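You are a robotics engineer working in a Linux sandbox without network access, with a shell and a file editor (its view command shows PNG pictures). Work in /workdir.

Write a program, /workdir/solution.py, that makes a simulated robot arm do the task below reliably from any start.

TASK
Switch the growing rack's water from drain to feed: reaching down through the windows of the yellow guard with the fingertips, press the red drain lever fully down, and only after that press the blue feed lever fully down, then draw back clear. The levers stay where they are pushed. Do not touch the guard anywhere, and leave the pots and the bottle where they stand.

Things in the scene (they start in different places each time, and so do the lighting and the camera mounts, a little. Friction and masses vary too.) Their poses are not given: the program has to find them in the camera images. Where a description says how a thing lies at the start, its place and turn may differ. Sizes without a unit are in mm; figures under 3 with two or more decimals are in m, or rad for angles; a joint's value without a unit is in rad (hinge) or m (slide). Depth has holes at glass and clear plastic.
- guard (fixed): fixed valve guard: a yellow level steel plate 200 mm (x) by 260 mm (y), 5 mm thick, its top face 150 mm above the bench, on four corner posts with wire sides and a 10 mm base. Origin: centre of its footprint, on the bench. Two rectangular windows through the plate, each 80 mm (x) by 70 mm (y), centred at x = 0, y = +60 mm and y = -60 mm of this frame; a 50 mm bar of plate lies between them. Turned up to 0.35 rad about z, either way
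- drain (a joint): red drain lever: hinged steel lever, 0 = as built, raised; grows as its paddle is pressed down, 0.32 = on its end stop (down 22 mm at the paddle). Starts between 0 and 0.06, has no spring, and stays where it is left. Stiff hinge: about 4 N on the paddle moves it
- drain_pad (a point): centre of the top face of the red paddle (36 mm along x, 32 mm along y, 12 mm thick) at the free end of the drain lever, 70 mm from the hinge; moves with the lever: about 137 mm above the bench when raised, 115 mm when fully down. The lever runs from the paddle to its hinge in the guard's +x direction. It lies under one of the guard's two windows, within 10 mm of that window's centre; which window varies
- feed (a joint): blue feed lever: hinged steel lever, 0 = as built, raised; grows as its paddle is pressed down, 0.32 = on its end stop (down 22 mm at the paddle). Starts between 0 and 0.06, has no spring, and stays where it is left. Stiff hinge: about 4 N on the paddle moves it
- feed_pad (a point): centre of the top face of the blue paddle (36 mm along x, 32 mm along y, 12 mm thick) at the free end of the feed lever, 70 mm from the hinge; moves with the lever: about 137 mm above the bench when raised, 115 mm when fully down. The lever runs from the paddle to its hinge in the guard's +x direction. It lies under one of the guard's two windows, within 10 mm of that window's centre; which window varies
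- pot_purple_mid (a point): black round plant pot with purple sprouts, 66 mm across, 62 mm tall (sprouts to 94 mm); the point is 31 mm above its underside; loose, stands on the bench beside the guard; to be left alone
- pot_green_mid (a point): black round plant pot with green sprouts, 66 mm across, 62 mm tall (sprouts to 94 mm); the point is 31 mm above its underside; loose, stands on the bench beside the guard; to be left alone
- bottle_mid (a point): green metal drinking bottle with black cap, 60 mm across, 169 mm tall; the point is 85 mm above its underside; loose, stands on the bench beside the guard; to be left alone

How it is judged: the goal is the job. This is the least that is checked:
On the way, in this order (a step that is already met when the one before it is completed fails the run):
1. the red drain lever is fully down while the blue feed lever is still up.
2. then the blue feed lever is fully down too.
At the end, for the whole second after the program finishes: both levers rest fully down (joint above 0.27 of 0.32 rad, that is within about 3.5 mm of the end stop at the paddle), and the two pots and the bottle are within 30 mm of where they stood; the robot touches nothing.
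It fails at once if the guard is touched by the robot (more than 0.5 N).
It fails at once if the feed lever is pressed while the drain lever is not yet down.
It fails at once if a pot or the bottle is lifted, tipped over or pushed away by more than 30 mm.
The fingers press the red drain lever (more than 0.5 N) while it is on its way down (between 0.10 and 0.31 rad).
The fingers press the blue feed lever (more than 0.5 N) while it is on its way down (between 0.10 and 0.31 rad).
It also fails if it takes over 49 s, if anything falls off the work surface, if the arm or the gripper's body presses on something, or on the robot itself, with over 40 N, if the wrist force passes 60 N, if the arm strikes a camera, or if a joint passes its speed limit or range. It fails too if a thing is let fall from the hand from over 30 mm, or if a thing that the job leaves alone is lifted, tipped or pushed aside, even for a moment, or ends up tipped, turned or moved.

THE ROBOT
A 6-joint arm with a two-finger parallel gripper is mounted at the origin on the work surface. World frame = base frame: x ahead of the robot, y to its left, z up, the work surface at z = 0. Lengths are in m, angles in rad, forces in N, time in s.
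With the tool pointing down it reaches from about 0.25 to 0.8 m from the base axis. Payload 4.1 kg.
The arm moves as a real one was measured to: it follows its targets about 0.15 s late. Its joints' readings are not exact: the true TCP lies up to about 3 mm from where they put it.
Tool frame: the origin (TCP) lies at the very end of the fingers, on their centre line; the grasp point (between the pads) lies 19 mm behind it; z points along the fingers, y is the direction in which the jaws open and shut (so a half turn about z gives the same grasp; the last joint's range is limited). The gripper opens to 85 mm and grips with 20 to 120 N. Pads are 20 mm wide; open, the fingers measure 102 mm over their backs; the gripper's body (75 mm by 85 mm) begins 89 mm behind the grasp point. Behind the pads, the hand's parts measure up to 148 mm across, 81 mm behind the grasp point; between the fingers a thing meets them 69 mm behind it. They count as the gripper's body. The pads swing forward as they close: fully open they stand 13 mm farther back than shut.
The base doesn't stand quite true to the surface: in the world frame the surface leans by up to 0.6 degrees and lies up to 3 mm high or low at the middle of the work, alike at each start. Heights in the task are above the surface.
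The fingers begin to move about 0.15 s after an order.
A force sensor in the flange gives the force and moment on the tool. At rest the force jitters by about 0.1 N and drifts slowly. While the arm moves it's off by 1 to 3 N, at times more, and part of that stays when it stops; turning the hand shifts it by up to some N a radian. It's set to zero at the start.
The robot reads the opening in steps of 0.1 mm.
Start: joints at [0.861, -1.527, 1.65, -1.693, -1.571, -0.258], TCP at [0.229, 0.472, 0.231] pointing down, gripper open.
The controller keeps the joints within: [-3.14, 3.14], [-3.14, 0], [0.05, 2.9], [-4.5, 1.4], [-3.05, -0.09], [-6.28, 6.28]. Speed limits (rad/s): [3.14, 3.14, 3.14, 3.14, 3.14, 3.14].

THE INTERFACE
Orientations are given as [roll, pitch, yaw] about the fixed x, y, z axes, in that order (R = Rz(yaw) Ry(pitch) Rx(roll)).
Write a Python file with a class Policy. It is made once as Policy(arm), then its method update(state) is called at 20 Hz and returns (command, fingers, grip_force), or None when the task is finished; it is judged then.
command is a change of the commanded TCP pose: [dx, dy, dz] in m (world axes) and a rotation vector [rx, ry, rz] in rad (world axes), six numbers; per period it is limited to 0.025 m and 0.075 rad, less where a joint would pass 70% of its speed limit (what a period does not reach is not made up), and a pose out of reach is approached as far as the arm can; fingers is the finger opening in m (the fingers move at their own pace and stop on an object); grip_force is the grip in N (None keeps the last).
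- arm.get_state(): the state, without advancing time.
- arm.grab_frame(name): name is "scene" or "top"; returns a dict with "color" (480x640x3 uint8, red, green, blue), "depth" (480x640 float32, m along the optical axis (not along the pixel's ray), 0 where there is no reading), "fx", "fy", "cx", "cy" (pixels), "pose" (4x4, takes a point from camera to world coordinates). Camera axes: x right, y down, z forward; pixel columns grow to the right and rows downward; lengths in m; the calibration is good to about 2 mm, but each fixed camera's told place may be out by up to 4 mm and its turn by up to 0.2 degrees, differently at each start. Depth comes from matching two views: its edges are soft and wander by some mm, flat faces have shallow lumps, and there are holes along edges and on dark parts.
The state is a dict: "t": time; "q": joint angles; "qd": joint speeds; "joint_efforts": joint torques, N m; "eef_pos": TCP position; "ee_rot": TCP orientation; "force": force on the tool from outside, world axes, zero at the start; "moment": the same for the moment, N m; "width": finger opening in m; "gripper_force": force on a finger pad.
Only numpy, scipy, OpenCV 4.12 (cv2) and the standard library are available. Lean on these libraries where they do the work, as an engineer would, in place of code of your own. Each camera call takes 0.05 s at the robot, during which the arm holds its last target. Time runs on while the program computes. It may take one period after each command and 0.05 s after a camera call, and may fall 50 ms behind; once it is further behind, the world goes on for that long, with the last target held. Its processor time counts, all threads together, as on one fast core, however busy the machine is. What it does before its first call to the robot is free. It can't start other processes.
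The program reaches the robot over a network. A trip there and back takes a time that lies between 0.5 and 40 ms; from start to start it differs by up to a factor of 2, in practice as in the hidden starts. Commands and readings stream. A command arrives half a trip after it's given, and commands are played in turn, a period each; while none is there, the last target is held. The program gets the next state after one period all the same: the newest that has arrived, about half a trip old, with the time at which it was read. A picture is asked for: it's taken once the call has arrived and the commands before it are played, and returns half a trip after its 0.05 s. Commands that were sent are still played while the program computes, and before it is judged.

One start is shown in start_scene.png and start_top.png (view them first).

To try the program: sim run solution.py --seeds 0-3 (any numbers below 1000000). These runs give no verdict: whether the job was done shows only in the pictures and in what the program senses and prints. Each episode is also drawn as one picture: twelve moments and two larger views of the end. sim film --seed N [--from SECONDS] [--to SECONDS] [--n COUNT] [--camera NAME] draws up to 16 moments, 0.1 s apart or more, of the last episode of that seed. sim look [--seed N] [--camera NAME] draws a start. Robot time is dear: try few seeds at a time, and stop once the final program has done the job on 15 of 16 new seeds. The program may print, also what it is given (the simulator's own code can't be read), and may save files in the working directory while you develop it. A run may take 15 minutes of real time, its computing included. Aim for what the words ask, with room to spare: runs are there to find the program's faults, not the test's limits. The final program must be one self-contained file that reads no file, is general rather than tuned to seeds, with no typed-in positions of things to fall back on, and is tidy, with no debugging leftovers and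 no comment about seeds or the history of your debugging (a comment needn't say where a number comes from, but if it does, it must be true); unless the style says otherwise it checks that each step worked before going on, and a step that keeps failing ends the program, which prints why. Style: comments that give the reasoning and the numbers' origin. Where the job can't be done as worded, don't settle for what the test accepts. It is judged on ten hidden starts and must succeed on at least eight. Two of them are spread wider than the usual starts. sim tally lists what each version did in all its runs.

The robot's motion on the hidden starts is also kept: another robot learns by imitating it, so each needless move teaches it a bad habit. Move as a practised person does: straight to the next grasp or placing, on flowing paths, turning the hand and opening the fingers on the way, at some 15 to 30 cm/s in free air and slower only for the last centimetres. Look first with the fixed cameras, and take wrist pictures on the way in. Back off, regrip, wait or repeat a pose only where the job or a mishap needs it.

View /workdir/start_scene.png

View /workdir/start_top.png

```bash
cd /workdir; ls -la; sim --help; sim run --help; python3 -V
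```

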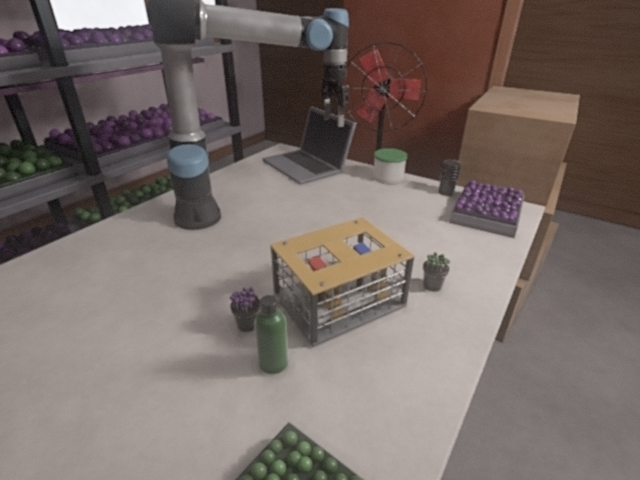

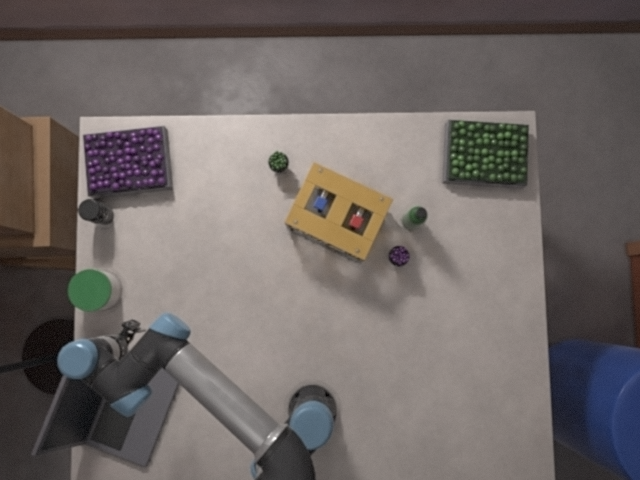

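```text
total 748
drwxr-xr-x  3 agent agent   4096 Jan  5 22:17 .
drwxr-xr-x 23 root  root    4096 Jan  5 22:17 ..
drwxr-xr-x  2 agent agent   4096 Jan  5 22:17 pics
-rw-r--r--  1 agent agent 380433 Jan  1  1970 start_scene.png
-rw-r--r--  1 agent agent 370648 Jan  1  1970 start_top.png
usage: sim [-h] {run,look,film,tally} ...

positional arguments:
  {run,look,film,tally}

options:
  -h, --help            show this help message and exit
usage: sim run [-h] [--seeds SEEDS] [--film] program

positional arguments:
  program

options:
  -h, --help     show this help message and exit
  --seeds SEEDS
  --film
Python 3.13.15
```

```bash
cd /workdir; mkdir -p data; cat > cap.py <<'E'
import numpy as np, pickle, time, os
class Policy:
    def __init__(s, arm): s.arm=arm
    def update(s, st):
        fr={n:[s.arm.grab_frame(n) for _ in range(3)] for n in ("top","scene")}
        k=int(abs(fr['top'][0]['pose'][0,3])*1e7)
        pickle.dump((fr,st),open(f"/workdir/data/f{k}.pkl","wb"))
        print(k, st)
        for n in fr: print(n,{a:b for a,b in fr[n][0].items() if a not in('color','depth')})
        return None
E
sim run cap.py --seeds 0-7; ls data pics; python3 -c "import cv2,scipy,matplotlib"; nproc
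```

```text
seed 0: ran (1.62 s)
  peaks (forces smoothed over 0.04 s; joint_speed as a share of its limit): {'wrist_N': 0.03, 'joint_speed': 0.0}
  printed:
    3462153 {'t': 0.0, 'q': array([ 0.860892, -1.527108,  1.649616, -1.6932  , -1.5708  , -0.25812 ]), 'qd': array([ 0.0006785 , -0.0004943 , -0.00054661, -0.00082263, -0.00061545,
            0.00036497]), 'joint_efforts': array([-1.00263936e-01, -2.47968313e+01, -2.29524406e+01, -2.56145804e+00,
           -9.41870014e-03,  1.71524709e-02]), 'eef_pos': array([0.22920047, 0.47230497, 0.23115494]), 'ee_rot': array([-3.14156957e+00,  1.01808248e-04,  1.11901200e+00]), 'force': array([0., 0., 0.]), 'moment': array([-4.26964389e-05, -6.00752536e-04,  3.63401457e-04]), 'gripper_force': 0.0, 'width': 0.085412}
    top {'fx': 513.442175613753, 'fy': 513.442175613753, 'cx': 318.20516898101437, 'cy': 253.30179213401397, 'pose': array([[-5.91835757e-03, -9.94808349e-01,  1.01593905e-01,
             3.46215321e-01],
           [-9.99982376e-01,  5.93552572e-03, -1.33302481e-04,
            -2.78711587e-02],
           [-4.70402818e-04, -1.01592904e-01, -9.94825945e-01,
             1.60739031e+00],
           [ 0.00000000e+00,  0.00000000e+00,  0.00000000e+00,
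             1.00000000e+00]])}
    scene {'fx': 394.7900596867418, 'fy': 394.7900596867418, 'cx': 321.0440379273035, 'cy': 237.24859000610755, 'pose': array([[ 0.84041599,  0.29919181, -0.45186858,  0.95762545],
           [ 0.54193993, -0.46617993,  0.69926918, -0.73867534],
           [-0.00143645, -0.83256263, -0.55392906,  0.66897979],
           [ 0.        ,  0.        ,  0.        ,  1.        ]])}
seed 1: ran (1.62 s)
  peaks (forces smoothed over 0.04 s; joint_speed as a share of its limit): {'wrist_N': 0.03, 'joint_speed': 0.0}
  printed:
    3312814 {'t': 0.0, 'q': array([ 0.860904, -1.527096,  1.649604, -1.693212, -1.5708  , -0.258096]), 'qd': array([-2.52677745e-05,  1.80175699e-06, -3.96505354e-04, -4.41427064e-04,
            1.34290848e-03,  1.25295887e-03]), 'joint_efforts': array([ -0.09096513, -24.85306114, -22.93121749,  -2.55508994,
             0.03796594,   0.039932  ]), 'eef_pos': array([0.22920054, 0.47231439, 0.23115592]), 'ee_rot': array([-3.14157264e+00,  9.02062690e-05,  1.11900000e+00]), 'force': array([0., 0., 0.]), 'moment': array([0.00696306, 0.00464177, 0.00262376]), 'gripper_force': 0.0, 'width': 0.085412}
    top {'fx': 513.442175613753, 'fy': 513.442175613753, 'cx': 318.20516898101437, 'cy': 253.30179213401397, 'pose': array([[-0.0201621 , -0.9939162 ,  0.10827777,  0.33128148],
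           [-0.99978704,  0.02052011,  0.00219311, -0.01809229],
           [-0.00440164, -0.10821049, -0.99411826,  1.63011954],
           [ 0.        ,  0.        ,  0.        ,  1.        ]])}
    scene {'fx': 394.7900596867418, 'fy': 394.7900596867418, 'cx': 321.0440379273035, 'cy': 237.24859000610755, 'pose': array([[ 0.84665121,  0.27917672, -0.45303651,  0.95939506],
           [ 0.5321284 , -0.43680864,  0.72528448, -0.76061106],
           [ 0.00459228, -0.85513658, -0.51838243,  0.63247513],
           [ 0.        ,  0.        ,  0.        ,  1.        ]])}
seed 2: ran (1.61 s)
  peaks (forces smoothed over 0.04 s; joint_speed as a share of its limit): {'wrist_N': 0.03, 'joint_speed': 0.0}
  printed:
    3409709 {'t': 0.0, 'q': array([ 0.860916, -1.527096,  1.649604, -1.6932  , -1.570812, -0.258084]), 'qd': array([-1.52178937e-04, -6.33600774e-04,  1.11972101e-03, -3.18815730e-05,
            8.49784590e-04, -3.83354091e-04]), 'joint_efforts': array([-1.00109891e-01, -2.48908594e+01, -2.29541163e+01, -2.56231287e+00,
           -5.52778592e-03, -3.08881015e-02]), 'eef_pos': array([0.22919527, 0.47231192, 0.23115472]), 'ee_rot': array([-3.14158118e+00,  1.04871820e-04,  1.11900000e+00]), 'force': array([0., 0., 0.]), 'moment': array([-0.00010689,  0.00101158,  0.00076283]), 'gripper_force': 0.0, 'width': 0.085412}
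    top {'fx': 513.442175613753, 'fy': 513.442175613753, 'cx': 318.20516898101437, 'cy': 253.30179213401397, 'pose': array([[ 1.49723393e-02, -9.94344512e-01,  1.05141905e-01,
             3.40970927e-01],
           [-9.99708029e-01, -1.68811603e-02, -1.72882669e-02,
            -1.85754831e-04],
           [ 1.89654106e-02, -1.04852360e-01, -9.94306942e-01,
             1.63318291e+00],
           [ 0.00000000e+00,  0.00000000e+00,  0.00000000e+00,
             1.00000000e+00]])}
    scene {'fx': 394.7900596867418, 'fy': 394.7900596867418, 'cx': 321.0440379273035, 'cy': 237.24859000610755, 'pose': array([[ 0.83818424,  0.28413865, -0.46552381,  0.97752126],
           [ 0.54483354, -0.47468925,  0.69124998, -0.73410892],
           [-0.02456831, -0.83302782, -0.55268531,  0.65665315],
           [ 0.        ,  0.        ,  0.        ,  1.        ]])}
seed 3: ran (1.62 s)
  peaks (forces smoothed over 0.04 s; joint_speed as a share of its limit): {'wrist_N': 0.03, 'joint_speed': 0.0}
  printed:
    3542389 {'t': 0.0, 'q': array([ 0.860904, -1.527096,  1.649592, -1.6932  , -1.570776, -0.258096]), 'qd': array([-3.19779154e-04,  3.30887010e-04,  5.83922580e-04,  1.70702703e-04,
            3.20798111e-05, -1.44361676e-04]), 'joint_efforts': array([-1.35999490e-01, -2.49543644e+01, -2.29637768e+01, -2.51420511e+00,
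            1.47070894e-02, -6.14910042e-03]), 'eef_pos': array([0.2291953 , 0.47231965, 0.23116058]), 'ee_rot': array([-3.14154943e+00,  8.40805070e-05,  1.11900000e+00]), 'force': array([0., 0., 0.]), 'moment': array([-0.00548163,  0.00085857,  0.00417879]), 'gripper_force': 0.0, 'width': 0.085412}
    top {'fx': 513.442175613753, 'fy': 513.442175613753, 'cx': 318.20516898101437, 'cy': 253.30179213401397, 'pose': array([[ 0.02324687, -0.99633919,  0.08226668,  0.35423897],
           [-0.99969948, -0.02252695,  0.0096686 , -0.01711072],
           [-0.00777999, -0.08246672, -0.99656345,  1.63442862],
           [ 0.        ,  0.        ,  0.        ,  1.        ]])}
    scene {'fx': 394.7900596867418, 'fy': 394.7900596867418, 'cx': 321.0440379273035, 'cy': 237.24859000610755, 'pose': array([[ 0.83719285,  0.29554837, -0.46017311,  0.97609919],
           [ 0.54685907, -0.46360912,  0.69714543, -0.75000325],
           [-0.00730025, -0.835295  , -0.54975355,  0.65776233],
           [ 0.        ,  0.        ,  0.        ,  1.        ]])}
seed 4: ran (1.61 s)
  peaks (forces smoothed over 0.04 s; joint_speed as a share of its limit): {'wrist_N': 0.03, 'joint_speed': 0.0}
  printed:
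    3319458 {'t': 0.0, 'q': array([ 0.860904, -1.527096,  1.649604, -1.693188, -1.570788, -0.258096]), 'qd': array([ 5.83592803e-05,  6.33924464e-05,  1.83076059e-04, -8.53341538e-04,
           -2.36593051e-04,  6.07051796e-04]), 'joint_efforts': array([-1.07588104e-01, -2.49241301e+01, -2.29639688e+01, -2.54530807e+00,
           -4.38764064e-02, -2.34649874e-02]), 'eef_pos': array([0.2291929 , 0.47231119, 0.23115352]), 'ee_rot': array([-3.14155491e+00,  1.10348453e-04,  1.11900000e+00]), 'force': array([0., 0., 0.]), 'moment': array([ 0.0009724 , -0.00181871,  0.00851067]), 'gripper_force': 0.0, 'width': 0.085412}
    top {'fx': 513.442175613753, 'fy': 513.442175613753, 'cx': 318.20516898101437, 'cy': 253.30179213401397, 'pose': array([[ 0.01327462, -0.99378543,  0.11051832,  0.33194588],
           [-0.99983979, -0.01186508,  0.01340181, -0.03091207],
           [-0.01200722, -0.11067852, -0.99378372,  1.63435782],
           [ 0.        ,  0.        ,  0.        ,  1.        ]])}
    scene {'fx': 394.7900596867418, 'fy': 394.7900596867418, 'cx': 321.0440379273035, 'cy': 237.24859000610755, 'pose': array([[ 0.82981948,  0.28774569, -0.47812347,  0.97387535],
           [ 0.55789059, -0.44706559,  0.69920701, -0.72431067],
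           [-0.01255875, -0.84695619, -0.53151434,  0.65574396],
           [ 0.        ,  0.        ,  0.        ,  1.        ]])}
seed 5: ran (1.62 s)
  peaks (forces smoothed over 0.04 s; joint_speed as a share of its limit): {'wrist_N': 0.03, 'joint_speed': 0.0}
  printed:
    3401586 {'t': 0.0, 'q': array([ 0.860904, -1.527108,  1.649604, -1.693212, -1.570788, -0.25812 ]), 'qd': array([ 4.46126819e-04,  8.96461940e-04, -2.36099359e-05, -1.30740632e-03,
            5.46783748e-04,  3.48966864e-04]), 'joint_efforts': array([-1.03346599e-01, -2.50027212e+01, -2.30069186e+01, -2.52554405e+00,
           -5.53853279e-02,  1.99637903e-02]), 'eef_pos': array([0.2291972 , 0.47231618, 0.23116201]), 'ee_rot': array([-3.14156410e+00,  7.55401702e-05,  1.11902400e+00]), 'force': array([0., 0., 0.]), 'moment': array([-0.00819059, -0.00288072, -0.00069877]), 'gripper_force': 0.0, 'width': 0.085412}
    top {'fx': 513.442175613753, 'fy': 513.442175613753, 'cx': 318.20516898101437, 'cy': 253.30179213401397, 'pose': array([[-0.01477396, -0.99510942,  0.09766771,  0.34015865],
           [-0.9998316 ,  0.013639  , -0.01227808, -0.00558167],
           [ 0.01088594, -0.09783266, -0.99514334,  1.62145042],
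           [ 0.        ,  0.        ,  0.        ,  1.        ]])}
    scene {'fx': 394.7900596867418, 'fy': 394.7900596867418, 'cx': 321.0440379273035, 'cy': 237.24859000610755, 'pose': array([[ 0.84400163,  0.29852957, -0.44557979,  0.96294483],
           [ 0.53612781, -0.44618834,  0.71657724, -0.75212173],
           [ 0.01510699, -0.84368007, -0.53663369,  0.65563934],
           [ 0.        ,  0.        ,  0.        ,  1.        ]])}
seed 6: ran (1.62 s)
  peaks (forces smoothed over 0.04 s; joint_speed as a share of its limit): {'wrist_N': 0.03, 'joint_speed': 0.0}
  printed:
    3682135 {'t': 0.0, 'q': array([ 0.860892, -1.527108,  1.649604, -1.6932  , -1.570812, -0.258084]), 'qd': array([-3.80579696e-04,  6.99834181e-04,  5.47522502e-04, -9.33697287e-04,
           -9.29112008e-05,  6.82976533e-04]), 'joint_efforts': array([-1.20922093e-01, -2.49286560e+01, -2.29569535e+01, -2.50512359e+00,
            3.55104890e-02,  1.91746887e-02]), 'eef_pos': array([0.22920607, 0.4723058 , 0.23116081]), 'ee_rot': array([-3.14158424e+00,  9.32692508e-05,  1.11897600e+00]), 'force': array([0., 0., 0.]), 'moment': array([ 0.00101307, -0.00548127,  0.00377954]), 'gripper_force': 0.0, 'width': 0.085412}
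    top {'fx': 513.442175613753, 'fy': 513.442175613753, 'cx': 318.20516898101437, 'cy': 253.30179213401397, 'pose': array([[ 1.19288682e-02, -9.95970281e-01,  8.88870122e-02,
             3.68213530e-01],
           [-9.99928667e-01, -1.19352589e-02,  4.59618208e-04,
            -3.20802499e-02],
           [ 6.03123428e-04, -8.88861543e-02, -9.96041609e-01,
             1.62226153e+00],
           [ 0.00000000e+00,  0.00000000e+00,  0.00000000e+00,
             1.00000000e+00]])}
    scene {'fx': 394.7900596867418, 'fy': 394.7900596867418, 'cx': 321.0440379273035, 'cy': 237.24859000610755, 'pose': array([[ 8.44250604e-01,  2.90042326e-01, -4.50684331e-01,
             9.58785973e-01],
           [ 5.35948219e-01, -4.55865635e-01,  7.10595546e-01,
            -7.46146009e-01],
           [ 6.51286441e-04, -8.41464183e-01, -5.40312506e-01,
             6.61787280e-01],
           [ 0.00000000e+00,  0.00000000e+00,  0.00000000e+00,
             1.00000000e+00]])}
seed 7: ran (1.61 s)
  peaks (forces smoothed over 0.04 s; joint_speed as a share of its limit): {'wrist_N': 0.03, 'joint_speed': 0.0}
  printed:
    3285088 {'t': 0.0, 'q': array([ 0.860892, -1.527096,  1.649604, -1.693224, -1.570788, -0.258108]), 'qd': array([-0.00023624, -0.00013916,  0.00052632, -0.00030742,  0.001077  ,
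           -0.0002233 ]), 'joint_efforts': array([ -0.10870154, -24.88030992, -22.99170953,  -2.46422945,
            -0.03838458,  -0.05963329]), 'eef_pos': array([0.22920581, 0.47231686, 0.23115712]), 'ee_rot': array([-3.14156410e+00,  7.55405128e-05,  1.11900000e+00]), 'force': array([0., 0., 0.]), 'moment': array([ 0.00645927, -0.00225143, -0.00596387]), 'gripper_force': 0.0, 'width': 0.085412}
    top {'fx': 513.442175613753, 'fy': 513.442175613753, 'cx': 318.20516898101437, 'cy': 253.30179213401397, 'pose': array([[ 0.0287852 , -0.99350785,  0.11006163,  0.32850884],
           [-0.99952489, -0.0273947 ,  0.01412552, -0.02643422],
           [-0.01101871, -0.11041595, -0.99382438,  1.6136156 ],
           [ 0.        ,  0.        ,  0.        ,  1.        ]])}
    scene {'fx': 394.7900596867418, 'fy': 394.7900596867418, 'cx': 321.0440379273035, 'cy': 237.24859000610755, 'pose': array([[ 0.85803919,  0.25192317, -0.44755275,  0.95224541],
           [ 0.5128113 , -0.46804238,  0.719695  , -0.75744336],
           [-0.02816581, -0.84703663, -0.53078775,  0.63119312],
           [ 0.        ,  0.        ,  0.        ,  1.        ]])}
8 run
data:
f3285088.pkl
f3312814.pkl
f3319458.pkl
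f3401586.pkl
f3409709.pkl
f3462153.pkl
f3542389.pkl
f3682135.pkl

pics:
4
Traceback (most recent call last):
  File "<string>", line 1, in <module>
    import cv2,scipy,matplotlib
ModuleNotFoundError: No module named 'matplotlib'
```

```bash
cd /workdir; cat > v.py <<'E'
import pickle,glob,cv2,numpy as np
rows=[]
for f in sorted(glob.glob('data/f*.pkl')):
    fr,st=pickle.load(open(f,'rb'))
    r=[]
    for n,h in(('top',70),('scene',100)):
        F=fr[n][0];c=F['color'];hsv=cv2.cvtColor(c,cv2.COLOR_RGB2HSV)
        m=((hsv[...,0]>14)&(hsv[...,0]<30)&(hsv[...,1]>110)&(hsv[...,2]>120)).astype('u1')
        v,u=np.mgrid[:480,:640];d=F['depth']
        P=np.stack([(u-F['cx'])/F['fx']*d,(v-F['cy'])/F['fy']*d,d],-1)@F['pose'][:3,:3].T+F['pose'][:3,3]
        m&=(abs(P[...,2]-.15)<.03)
        _,l,s,ce=cv2.connectedComponentsWithStats(m);k=1+s[1:,4].argmax();x,y=ce[k].astype(int)
        print(f,n,np.median(hsv[l==k],0),np.median(P[l==k],0),P[l==k][:,2].std(), (fr[n][0]['color'].astype(float)-fr[n][1]['color'])[l==k].std(),(fr[n][0]['depth']-fr[n][1]['depth'])[(l==k)&(fr[n][1]['depth']>0)].std())
        r.append(cv2.resize(c[y-h:y+h,x-h:x+h,::-1],(420,420),interpolation=cv2.INTER_CUBIC))
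        z=cv2.applyColorMap(np.clip(P[...,2]/.18*255,0,255).astype('u1'),cv2.COLORMAP_TURBO);z[d==0]=0
        r.append(cv2.resize(z[y-h:y+h,x-h:x+h],(420,420),interpolation=0))
    rows.append(np.hstack(r))
cv2.imwrite('a.png',np.vstack(rows[:4]));cv2.imwrite('b.png',np.vstack(rows[4:8]))
E
python3 v.py
```

View /workdir/a.png

View /workdir/b.png

```text
data/f3285088.pkl top [ 20. 133. 160.] [0.5345479  0.03194079 0.14147886] 0.004796647184824876 1.9520654376108622 0.0054859
data/f3285088.pkl scene [ 19. 112. 163.] [0.59250109 0.01264105 0.14842688] 0.0012534889906436958 1.6664349555147675 0.0032239778
data/f3312814.pkl top [ 23. 128. 166.] [0.5241777  0.02425021 0.14753649] 0.005390268222844977 1.9446195481167927 0.0054063033
data/f3312814.pkl scene [ 22. 112. 162.] [0.59535991 0.0367455  0.14530009] 0.0014671789006137686 1.682401806330264 0.0033468634
data/f3319458.pkl top [ 19. 130. 158.] [0.56764919 0.01774565 0.14289497] 0.005331589763678655 1.9834954582083457 0.005584599
data/f3319458.pkl scene [ 19. 112. 161.] [0.50104698 0.09629076 0.15069298] 0.0009863713569439876 1.3395157084809552 0.0032788066
data/f3401586.pkl top [ 23. 131. 147.] [ 0.60397029 -0.04531684  0.14886741] 0.005305406074990094 1.9883856861357276 0.005511291
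data/f3401586.pkl scene [ 22. 111. 166.] [0.5678026  0.03407916 0.148126  ] 0.0009588109538509504 1.3632324161005644 0.0024682048
data/f3409709.pkl top [ 18. 136. 130.] [0.47108823 0.02796793 0.15190556] 0.005331650709451484 2.1178715640979586 0.0054705082
data/f3409709.pkl scene [ 17. 116. 152.] [0.46307806 0.0336582  0.14833306] 0.0016837453001696339 1.8921690423500888 0.0037069554
data/f3462153.pkl top [ 22. 132. 179.] [ 0.59052162 -0.08724209  0.15027077] 0.005692648509389625 1.9373496041951228 0.0054456173
data/f3462153.pkl scene [ 21. 115. 122.] [ 0.71412625 -0.06126395  0.14981154] 0.0 0.4714045207910317 0.0
data/f3542389.pkl top [ 18. 135. 166.] [ 0.44689726 -0.16290784  0.14581478] 0.005735429362166812 1.9836793184471972 0.005954621
data/f3542389.pkl scene [ 18. 117. 167.] [ 0.47108782 -0.17283378  0.14683995] 0.001612220383647985 1.7310022805670089 0.0030263134
data/f3682135.pkl top [ 19. 124. 149.] [ 0.54507758 -0.08736809  0.1475079 ] 0.004812563811943818 2.043481103287942 0.0053535006
data/f3682135.pkl scene [ 19. 111. 165.] [ 0.48639398 -0.07819929  0.15035151] 0.0008448145403907863 1.5664585539727078 0.0025480175
```

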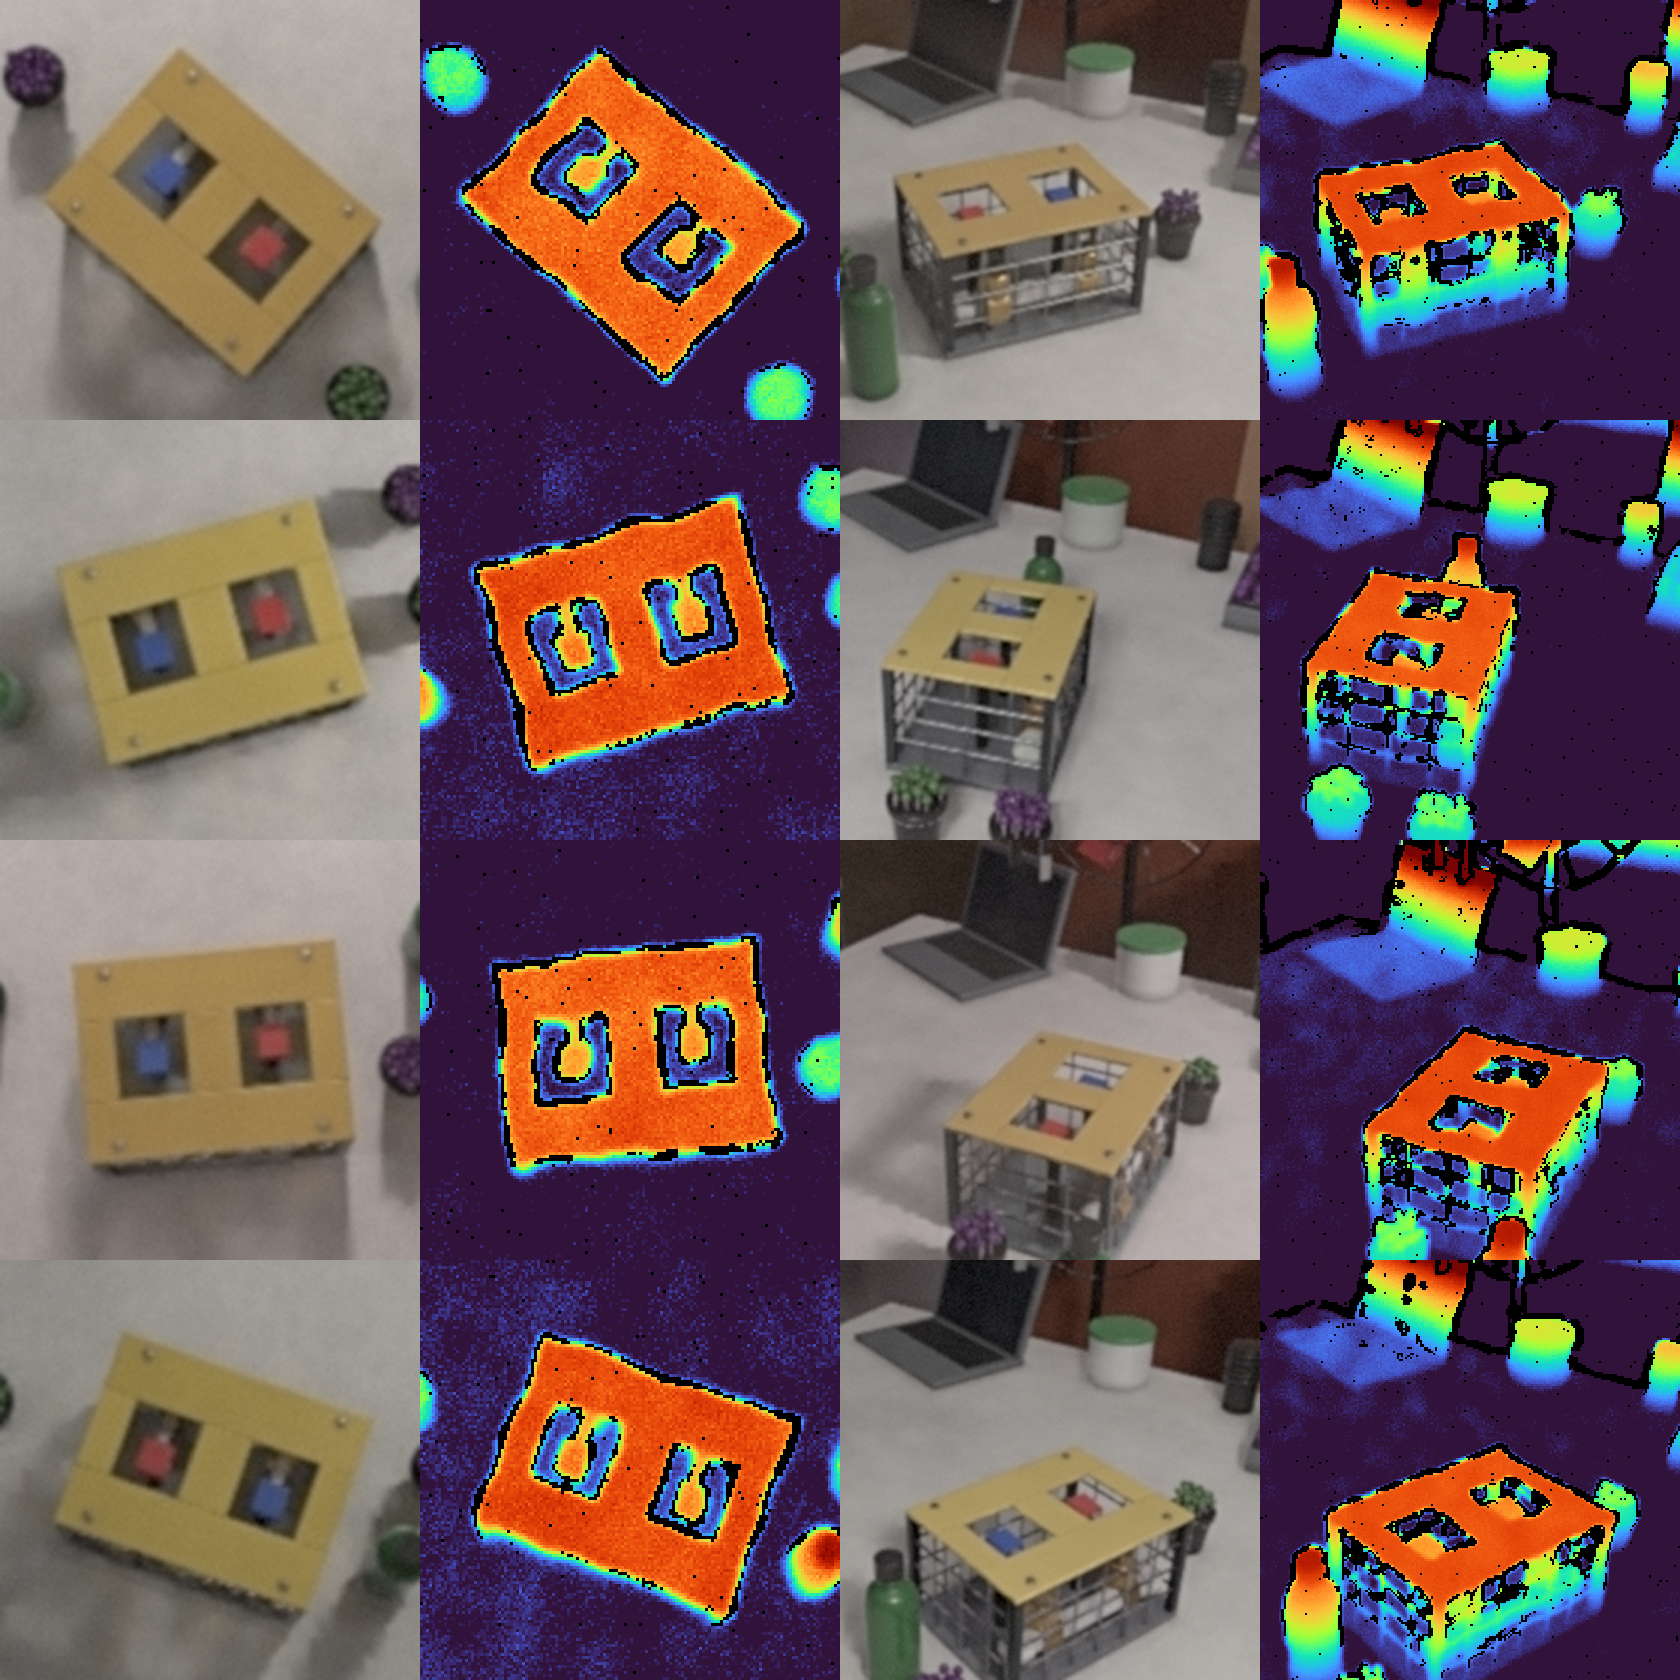

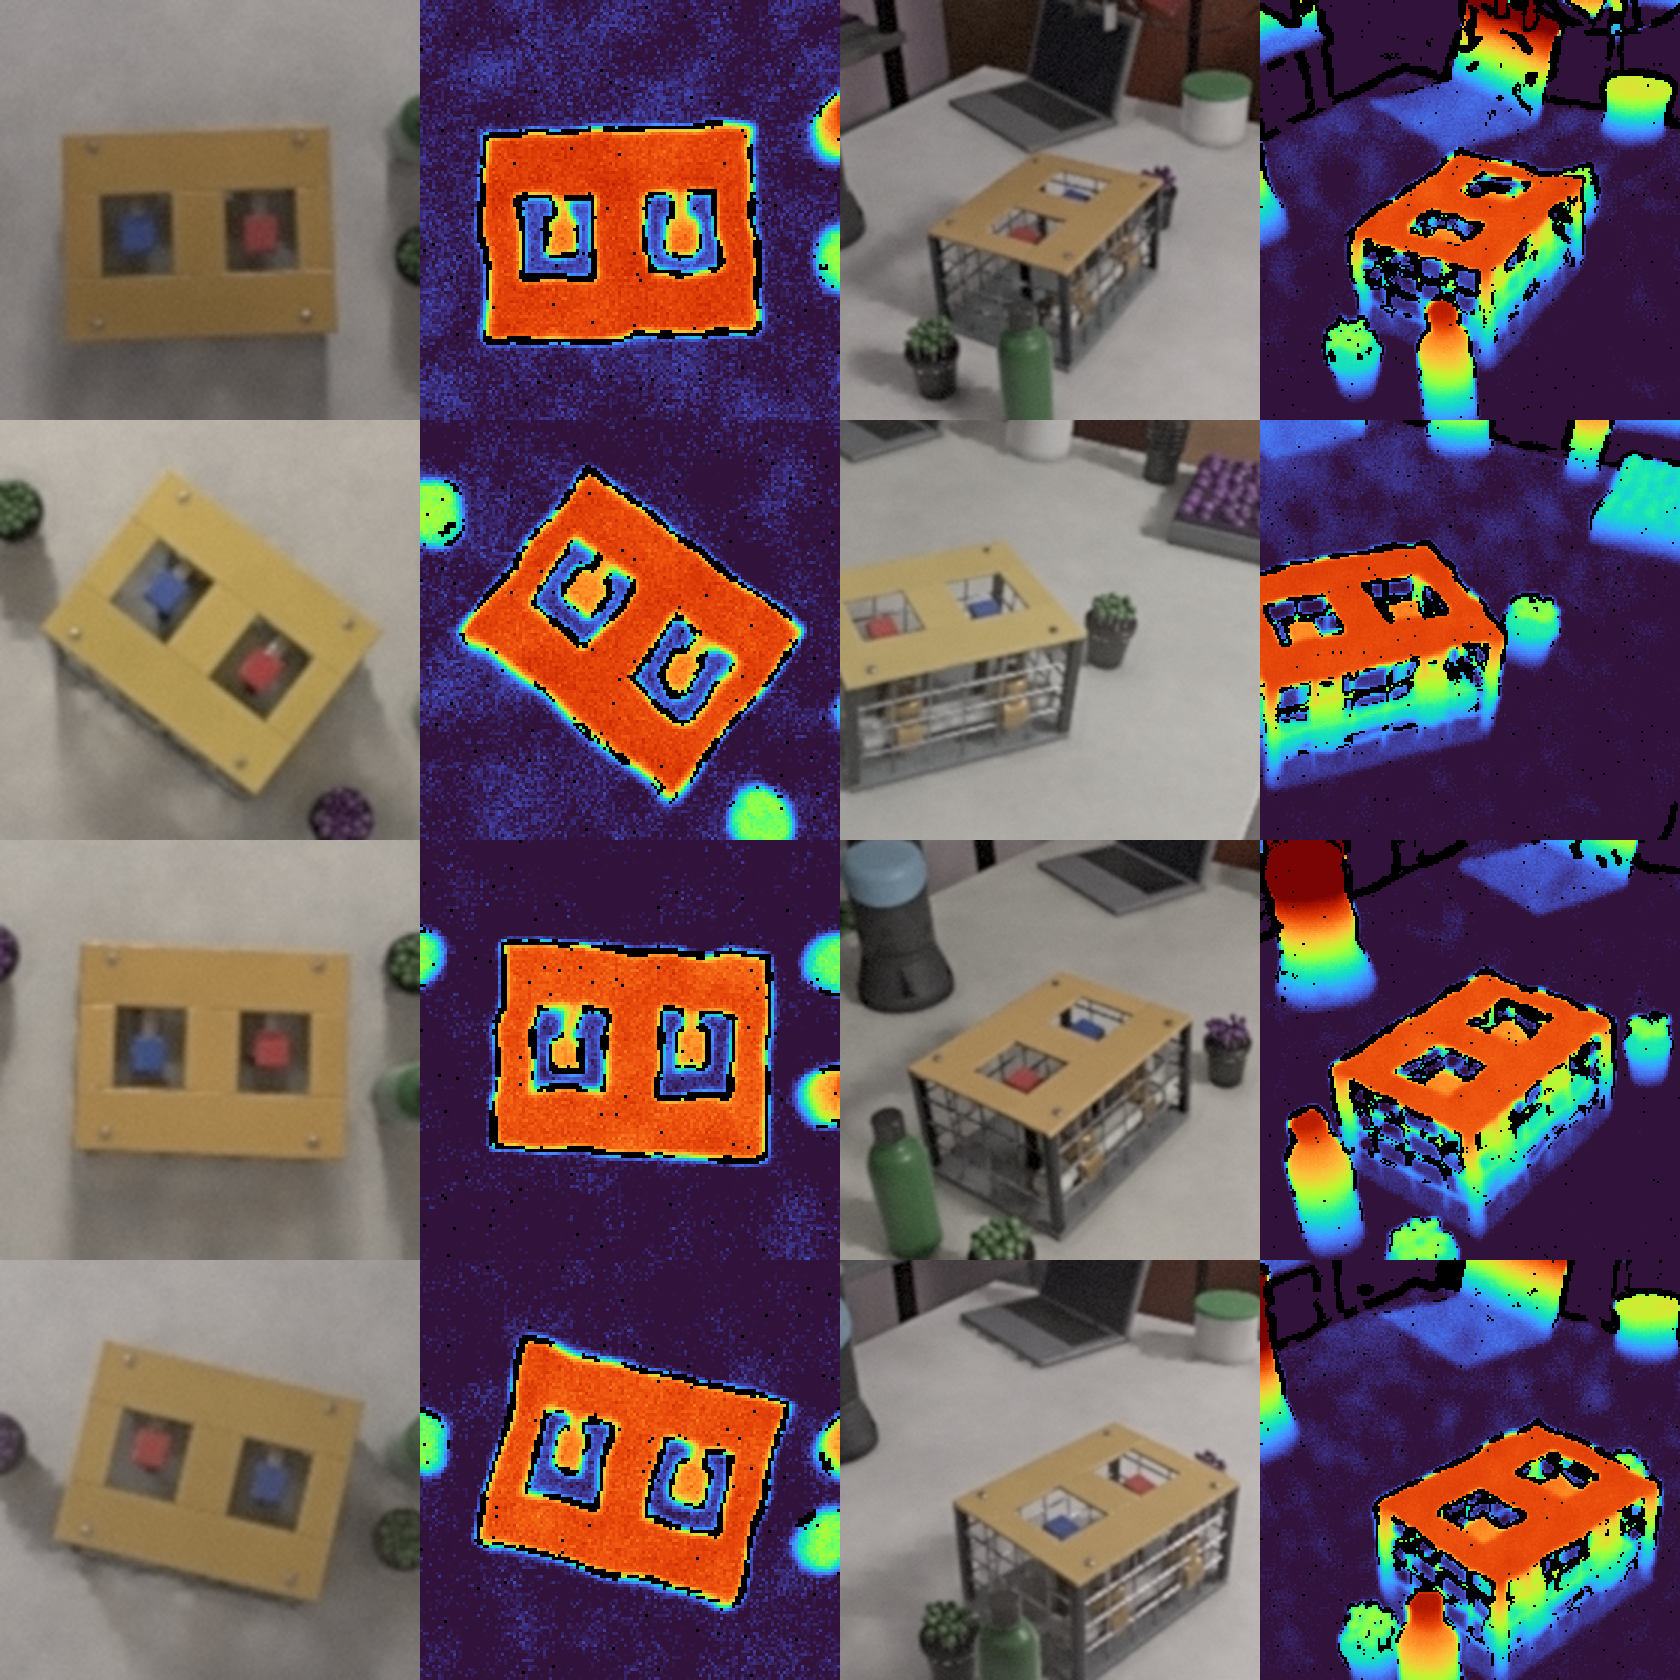

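```bash
cd /workdir; cat > solution.py <<'E'
"""Switch the rack's water from drain to feed: press the red lever, then the blue.

The fixed cameras locate the guard and the paddles once, before the arm hides them.
The shut fingertips then go down through each window in turn. Heights are known only
to some mm, about the whole tolerance on "fully down", so each end stop is felt for.
Units are m, rad, N and s.
"""
from collections import namedtuple

import cv2
import numpy as np
from scipy import ndimage
from scipy.interpolate import BSpline
from scipy.spatial.transform import Rotation

# Guard and levers, from the task description.
PLATE_SIZE = (0.200, 0.260)
PLATE_HEIGHT = 0.150
PLATE_THICKNESS = 0.005
WINDOW_SIZE = (0.080, 0.070)
WINDOW_Y = 0.060
PADDLE_AREA = 0.036 * 0.032
RAISED_DEPTH = 0.013        # paddle below the plate's top face: 150 - 137 mm
DOWN_DEPTH = 0.035          # the same on the end stop: 150 - 115 mm
BOTTLE_HEIGHT = 0.169       # the tallest thing near the guard

# Plan views have 2 mm cells, a little finer than the cameras' pixels (near 3 mm at
# the guard), and cover the plate with a 30 mm border. Columns are x, rows are y.
CELL = 0.002
GRID = np.stack(np.meshgrid(np.arange(-65, 66), np.arange(-80, 81)), -1) * CELL

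Guard = namedtuple("Guard", "xy yaw top")


class StepFailed(Exception):
    """A step did not work; the message says why."""


# ---------------------------------------------------------------- seeing

def to_world(guard, xy):
    """World x, y of points given in the guard's frame."""
    return guard.xy + xy @ Rotation.from_euler("z", guard.yaw).as_matrix()[:2, :2].T


def tints(color):
    """Yellowness, redness and blueness: shares of brightness, so shade drops out."""
    r, g, b = cv2.split(color.astype(np.float32))
    value = np.maximum(color.max(-1), 40)       # the floor keeps dark noise colourless
    return {"yellow": (np.minimum(r, g) - b) / value,
            "red": (r - np.maximum(g, b)) / value,
            "blue": (b - np.maximum(r, g)) / value}


def rectangle(size, y=0.0):
    """Plan view of a rectangle centred at (0, y): the share of each cell it covers."""
    inside = (np.divide(size, 2) - np.abs(GRID - (0, y))) / CELL + 0.5
    return inside.clip(0, 1).prod(-1).astype(np.float32)


def plan_view(frame, guard, depth):
    """The picture laid on the level plane `depth` below the plate, in the guard's frame."""
    world = np.dstack([to_world(guard, GRID), np.full(GRID.shape[:2], guard.top - depth)])
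    x, y, z = cv2.split(np.float32((world - frame["pose"][:3, 3]) @ frame["pose"][:3, :3]))
    return cv2.remap(frame["color"], np.float32(frame["fx"] * x / z + frame["cx"]),
                     np.float32(frame["fy"] * y / z + frame["cy"]), cv2.INTER_LINEAR)


def largest_blob(mask):
    labels, count = ndimage.label(mask)
    return labels == 1 + np.bincount(labels.ravel())[1:].argmax() if count else mask


def rough_guard(frame):
    """The box round the largest yellow patch at the plate's height."""
    # The plate's yellowness is 0.25 or more, the bench's 0.1 or less.
    rows, cols = np.nonzero((tints(frame["color"])["yellow"] > 0.18) & (frame["depth"] > 0))
    rays = np.column_stack([(cols - frame["cx"]) / frame["fx"], (rows - frame["cy"]) / frame["fy"],
                            np.ones(len(rows))]) @ frame["pose"][:3, :3].T
    points = frame["pose"][:3, 3] + rays * frame["depth"][rows, cols, None]
    mask = np.zeros(frame["depth"].shape, bool)
    mask[rows, cols] = np.abs(points[:, 2] - PLATE_HEIGHT) < 0.025     # depth scatters by 5 mm
    points = points[largest_blob(mask)[rows, cols]]
    if len(points) < 500:                       # the whole plate is some thousands of pixels
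        raise StepFailed("no yellow plate in view")
    corners = cv2.boxPoints(cv2.minAreaRect(np.float32(points[:, :2])))
    # The short side is the guard's x. Its sign does not matter: the plate is symmetric.
    side = min(np.diff(corners[:3], axis=0), key=np.linalg.norm)
    return Guard(corners.mean(0), wrap_half_turn(np.arctan2(side[1], side[0])), np.median(points[:, 2]))


def find_guard(frame):
    """Match the plate's drawing to the colour picture, whose edges are truer than depth's."""
    guard = rough_guard(frame)
    drawing = rectangle(PLATE_SIZE) - rectangle(WINDOW_SIZE, WINDOW_Y) - rectangle(WINDOW_SIZE, -WINDOW_Y)
    # A slanting view also shows the yellow rims, so the outline centres on mid-thickness.
    yellow = tints(plan_view(frame, guard, PLATE_THICKNESS / 2))["yellow"].clip(0, None)
    try:
        match, warp = cv2.findTransformECC(
            drawing, yellow, np.eye(2, 3, dtype=np.float32), cv2.MOTION_EUCLIDEAN,
            (cv2.TERM_CRITERIA_COUNT | cv2.TERM_CRITERIA_EPS, 30, 1e-4), None, 5)
    except cv2.error:                           # raised when the match does not converge
        match = 0.0
    if match < 0.8:
        raise StepFailed(f"the yellow patch is not shaped like the plate (match {match:.2f})")
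    print("match",match)
    centre = warp @ np.append(-GRID[0, 0] / CELL, 1) * CELL + GRID[0, 0]
    return Guard(to_world(guard, centre), guard.yaw + np.arctan2(warp[1, 0], warp[0, 0]), guard.top)


def find_paddle(frame, guard, colour):
    """Centres of a paddle and of its window, in the guard's frame."""
    windows = rectangle(WINDOW_SIZE, WINDOW_Y) + rectangle(WINDOW_SIZE, -WINDOW_Y)
    tint = tints(plan_view(frame, guard, RAISED_DEPTH))[colour] * windows
    # A blurred edge lies at half the peak; the floor shuts out the plate's own redness.
    blob = largest_blob(tint > max(0.25, tint.max() / 2))
    print(colour,tint.max(),blob.sum() * CELL ** 2 / PADDLE_AREA)
    if not 0.4 < blob.sum() * CELL ** 2 / PADDLE_AREA < 2.0:
        raise StepFailed(f"no {colour} paddle in either window")
    paddle = GRID[blob].mean(0)
    return paddle, np.array([0.0, np.copysign(WINDOW_Y, paddle[1])])


def wrap_half_turn(angle):
    return (angle + np.pi / 2) % np.pi - np.pi / 2
E
cat > t.py <<'E'
import pickle,glob,cv2,numpy as np,time
from solution import *
np.set_printoptions(precision=4,suppress=True)
ims=[]
for f in sorted(glob.glob('data/f*.pkl')):
    fr,st=pickle.load(open(f,'rb'));t=time.process_time()
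    a=find_guard(fr['top'][0]);b=find_guard(fr['scene'][0])
    print(f,a,'diff',(a.xy-b.xy)*1e3,a.yaw-b.yaw,b.top)
    print([find_paddle(fr['top'][0],a,c)[0] for c in('red','blue')],time.process_time()-t)
    A=plan_view(fr['top'][0],a,.0025);B=plan_view(fr['scene'][0],b,.0025)
    for X in A,B:
        T=tints(X);print({k:(round(float(np.median(v[75:85,30:100])),2),round(float(np.median(v[:8])),2)) for k,v in T.items()})
    T=tints(A)
    ims.append(np.vstack([A,B,np.uint8(np.dstack([T['red'],T['yellow'],T['blue']]).clip(0,.6)*425)]))
cv2.imwrite('a.png',cv2.resize(np.hstack(ims)[...,::-1],None,fx=1.7,fy=1.7))
E
python3 t.py
```

View /workdir/a.png

```text
match 0.9122886446285524
match 0.9092306846000483
data/f3285088.pkl Guard(xy=array([0.5343, 0.034 ]), yaw=np.float32(-0.6943175), top=np.float64(0.141327462081544)) diff [-1.5402 -2.3235] 0.00620085 0.14817165299740243
red 0.57236844 1.503472222222222
blue 0.39285713 0.8263888888888888
[array([ 0.0076, -0.0584]), array([-0.0018,  0.0585])] 0.042128162999999996
{'yellow': (0.34, 0.05), 'red': (0.19, 0.05), 'blue': (-0.53, -0.1)}
{'yellow': (0.27, 0.03), 'red': (0.16, 0.03), 'blue': (-0.44, -0.06)}
match 0.9214314092346017
match 0.846283755223666
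data/f3312814.pkl Guard(xy=array([0.5257, 0.0248]), yaw=np.float32(0.2488655), top=np.float64(0.14715108178020853)) diff [-4.0824  2.7436] -0.018655911 0.14488967818973214
red 0.59090906 1.1805555555555554
blue 0.3828125 0.798611111111111
[array([ 0.0023, -0.0587]), array([-0.0016,  0.0599])] 0.039456881
{'yellow': (0.39, 0.04), 'red': (0.13, 0.03), 'blue': (-0.51, -0.07)}
{'yellow': (0.32, 0.01), 'red': (0.12, 0.03), 'blue': (-0.43, -0.03)}
match 0.9175735995843761
match 0.9272603859325051
data/f3319458.pkl Guard(xy=array([0.5689, 0.0187]), yaw=np.float32(0.10667187), top=np.float64(0.14270628558892984)) diff [-0.2707 -3.3816] -0.0023452863 0.14918089158675307
red 0.63414633 1.2708333333333333
blue 0.35433072 0.7083333333333333
[array([ 0.0053, -0.0593]), array([0.0006, 0.059 ])] 0.03376897600000006
{'yellow': (0.33, 0.02), 'red': (0.18, 0.06), 'blue': (-0.52, -0.09)}
{'yellow': (0.27, 0.01), 'red': (0.16, 0.06), 'blue': (-0.43, -0.07)}
match 0.9036064448089146
match 0.9049700583678636
data/f3401586.pkl Guard(xy=array([ 0.6048, -0.0446]), yaw=np.float32(-0.36036977), top=np.float64(0.14849605988354742)) diff [-3.0018  2.2967] -0.006573528 0.1468516417426603
red 0.6097561 1.4166666666666665
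blue 0.37704918 0.8055555555555556
[array([-0.0058,  0.0582]), array([-0.0076, -0.0598])] 0.04067817200000001
{'yellow': (0.39, 0.05), 'red': (0.13, 0.02), 'blue': (-0.52, -0.07)}
{'yellow': (0.31, 0.01), 'red': (0.12, 0.03), 'blue': (-0.42, -0.04)}
match 0.9293642609571668
match 0.9144603790420651
data/f3409709.pkl Guard(xy=array([0.4319, 0.0406]), yaw=np.float32(0.045788378), top=np.float64(0.1513184431189185)) diff [ 5.3917 -1.7491] -0.003418073 0.14804855125368277
red 0.5258621 1.4513888888888888
blue 0.4 0.8229166666666666
[array([-0.0006, -0.0588]), array([0.0019, 0.0591])] 0.035393817000000105
{'yellow': (0.33, 0.02), 'red': (0.22, 0.04), 'blue': (-0.54, -0.05)}
{'yellow': (0.26, 0.01), 'red': (0.19, 0.03), 'blue': (-0.45, -0.04)}
match 0.9065876574969739
match 0.9290146171007956
data/f3462153.pkl Guard(xy=array([ 0.591 , -0.0859]), yaw=np.float32(-0.66574913), top=np.float64(0.14996662078604683)) diff [ 4.3311 -0.4982] 0.0064768195 0.14997026971243588
red 0.5833333 1.3090277777777777
blue 0.37062937 0.71875
[array([ 0.0003, -0.0594]), array([0.0046, 0.059 ])] 0.03519135699999998
{'yellow': (0.38, 0.08), 'red': (0.15, 0.05), 'blue': (-0.52, -0.13)}
{'yellow': (0.29, 0.03), 'red': (0.11, 0.02), 'blue': (-0.4, -0.05)}
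match 0.9235947758389725
match 0.9129139799303965
data/f3542389.pkl Guard(xy=array([ 0.4482, -0.1633]), yaw=np.float32(-0.014704041), top=np.float64(0.14574179831012746)) diff [-0.4879 -2.8852] 0.008446712 0.1463392517399889
red 0.55479455 1.5277777777777777
blue 0.37398374 0.7013888888888888
[array([ 0.0054, -0.0574]), array([-0.0047,  0.0612])] 0.036381628
{'yellow': (0.33, 0.06), 'red': (0.21, 0.03), 'blue': (-0.54, -0.09)}
{'yellow': (0.27, 0.04), 'red': (0.19, 0.03), 'blue': (-0.46, -0.07)}
match 0.92983579113437
match 0.945130391514342
data/f3682135.pkl Guard(xy=array([ 0.5479, -0.0842]), yaw=np.float32(-0.22514138), top=np.float64(0.14702179544017502)) diff [-2.8111 -2.6502] 0.0010623038 0.14905291155842015
red 0.4965035 1.2881944444444442
blue 0.33035713 0.45138888888888884
[array([0.0108, 0.0601]), array([ 0.0036, -0.0593])] 0.034840466999999986
{'yellow': (0.32, 0.05), 'red': (0.18, 0.05), 'blue': (-0.5, -0.09)}
{'yellow': (0.26, 0.01), 'red': (0.16, 0.05), 'blue': (-0.43, -0.06)}
```

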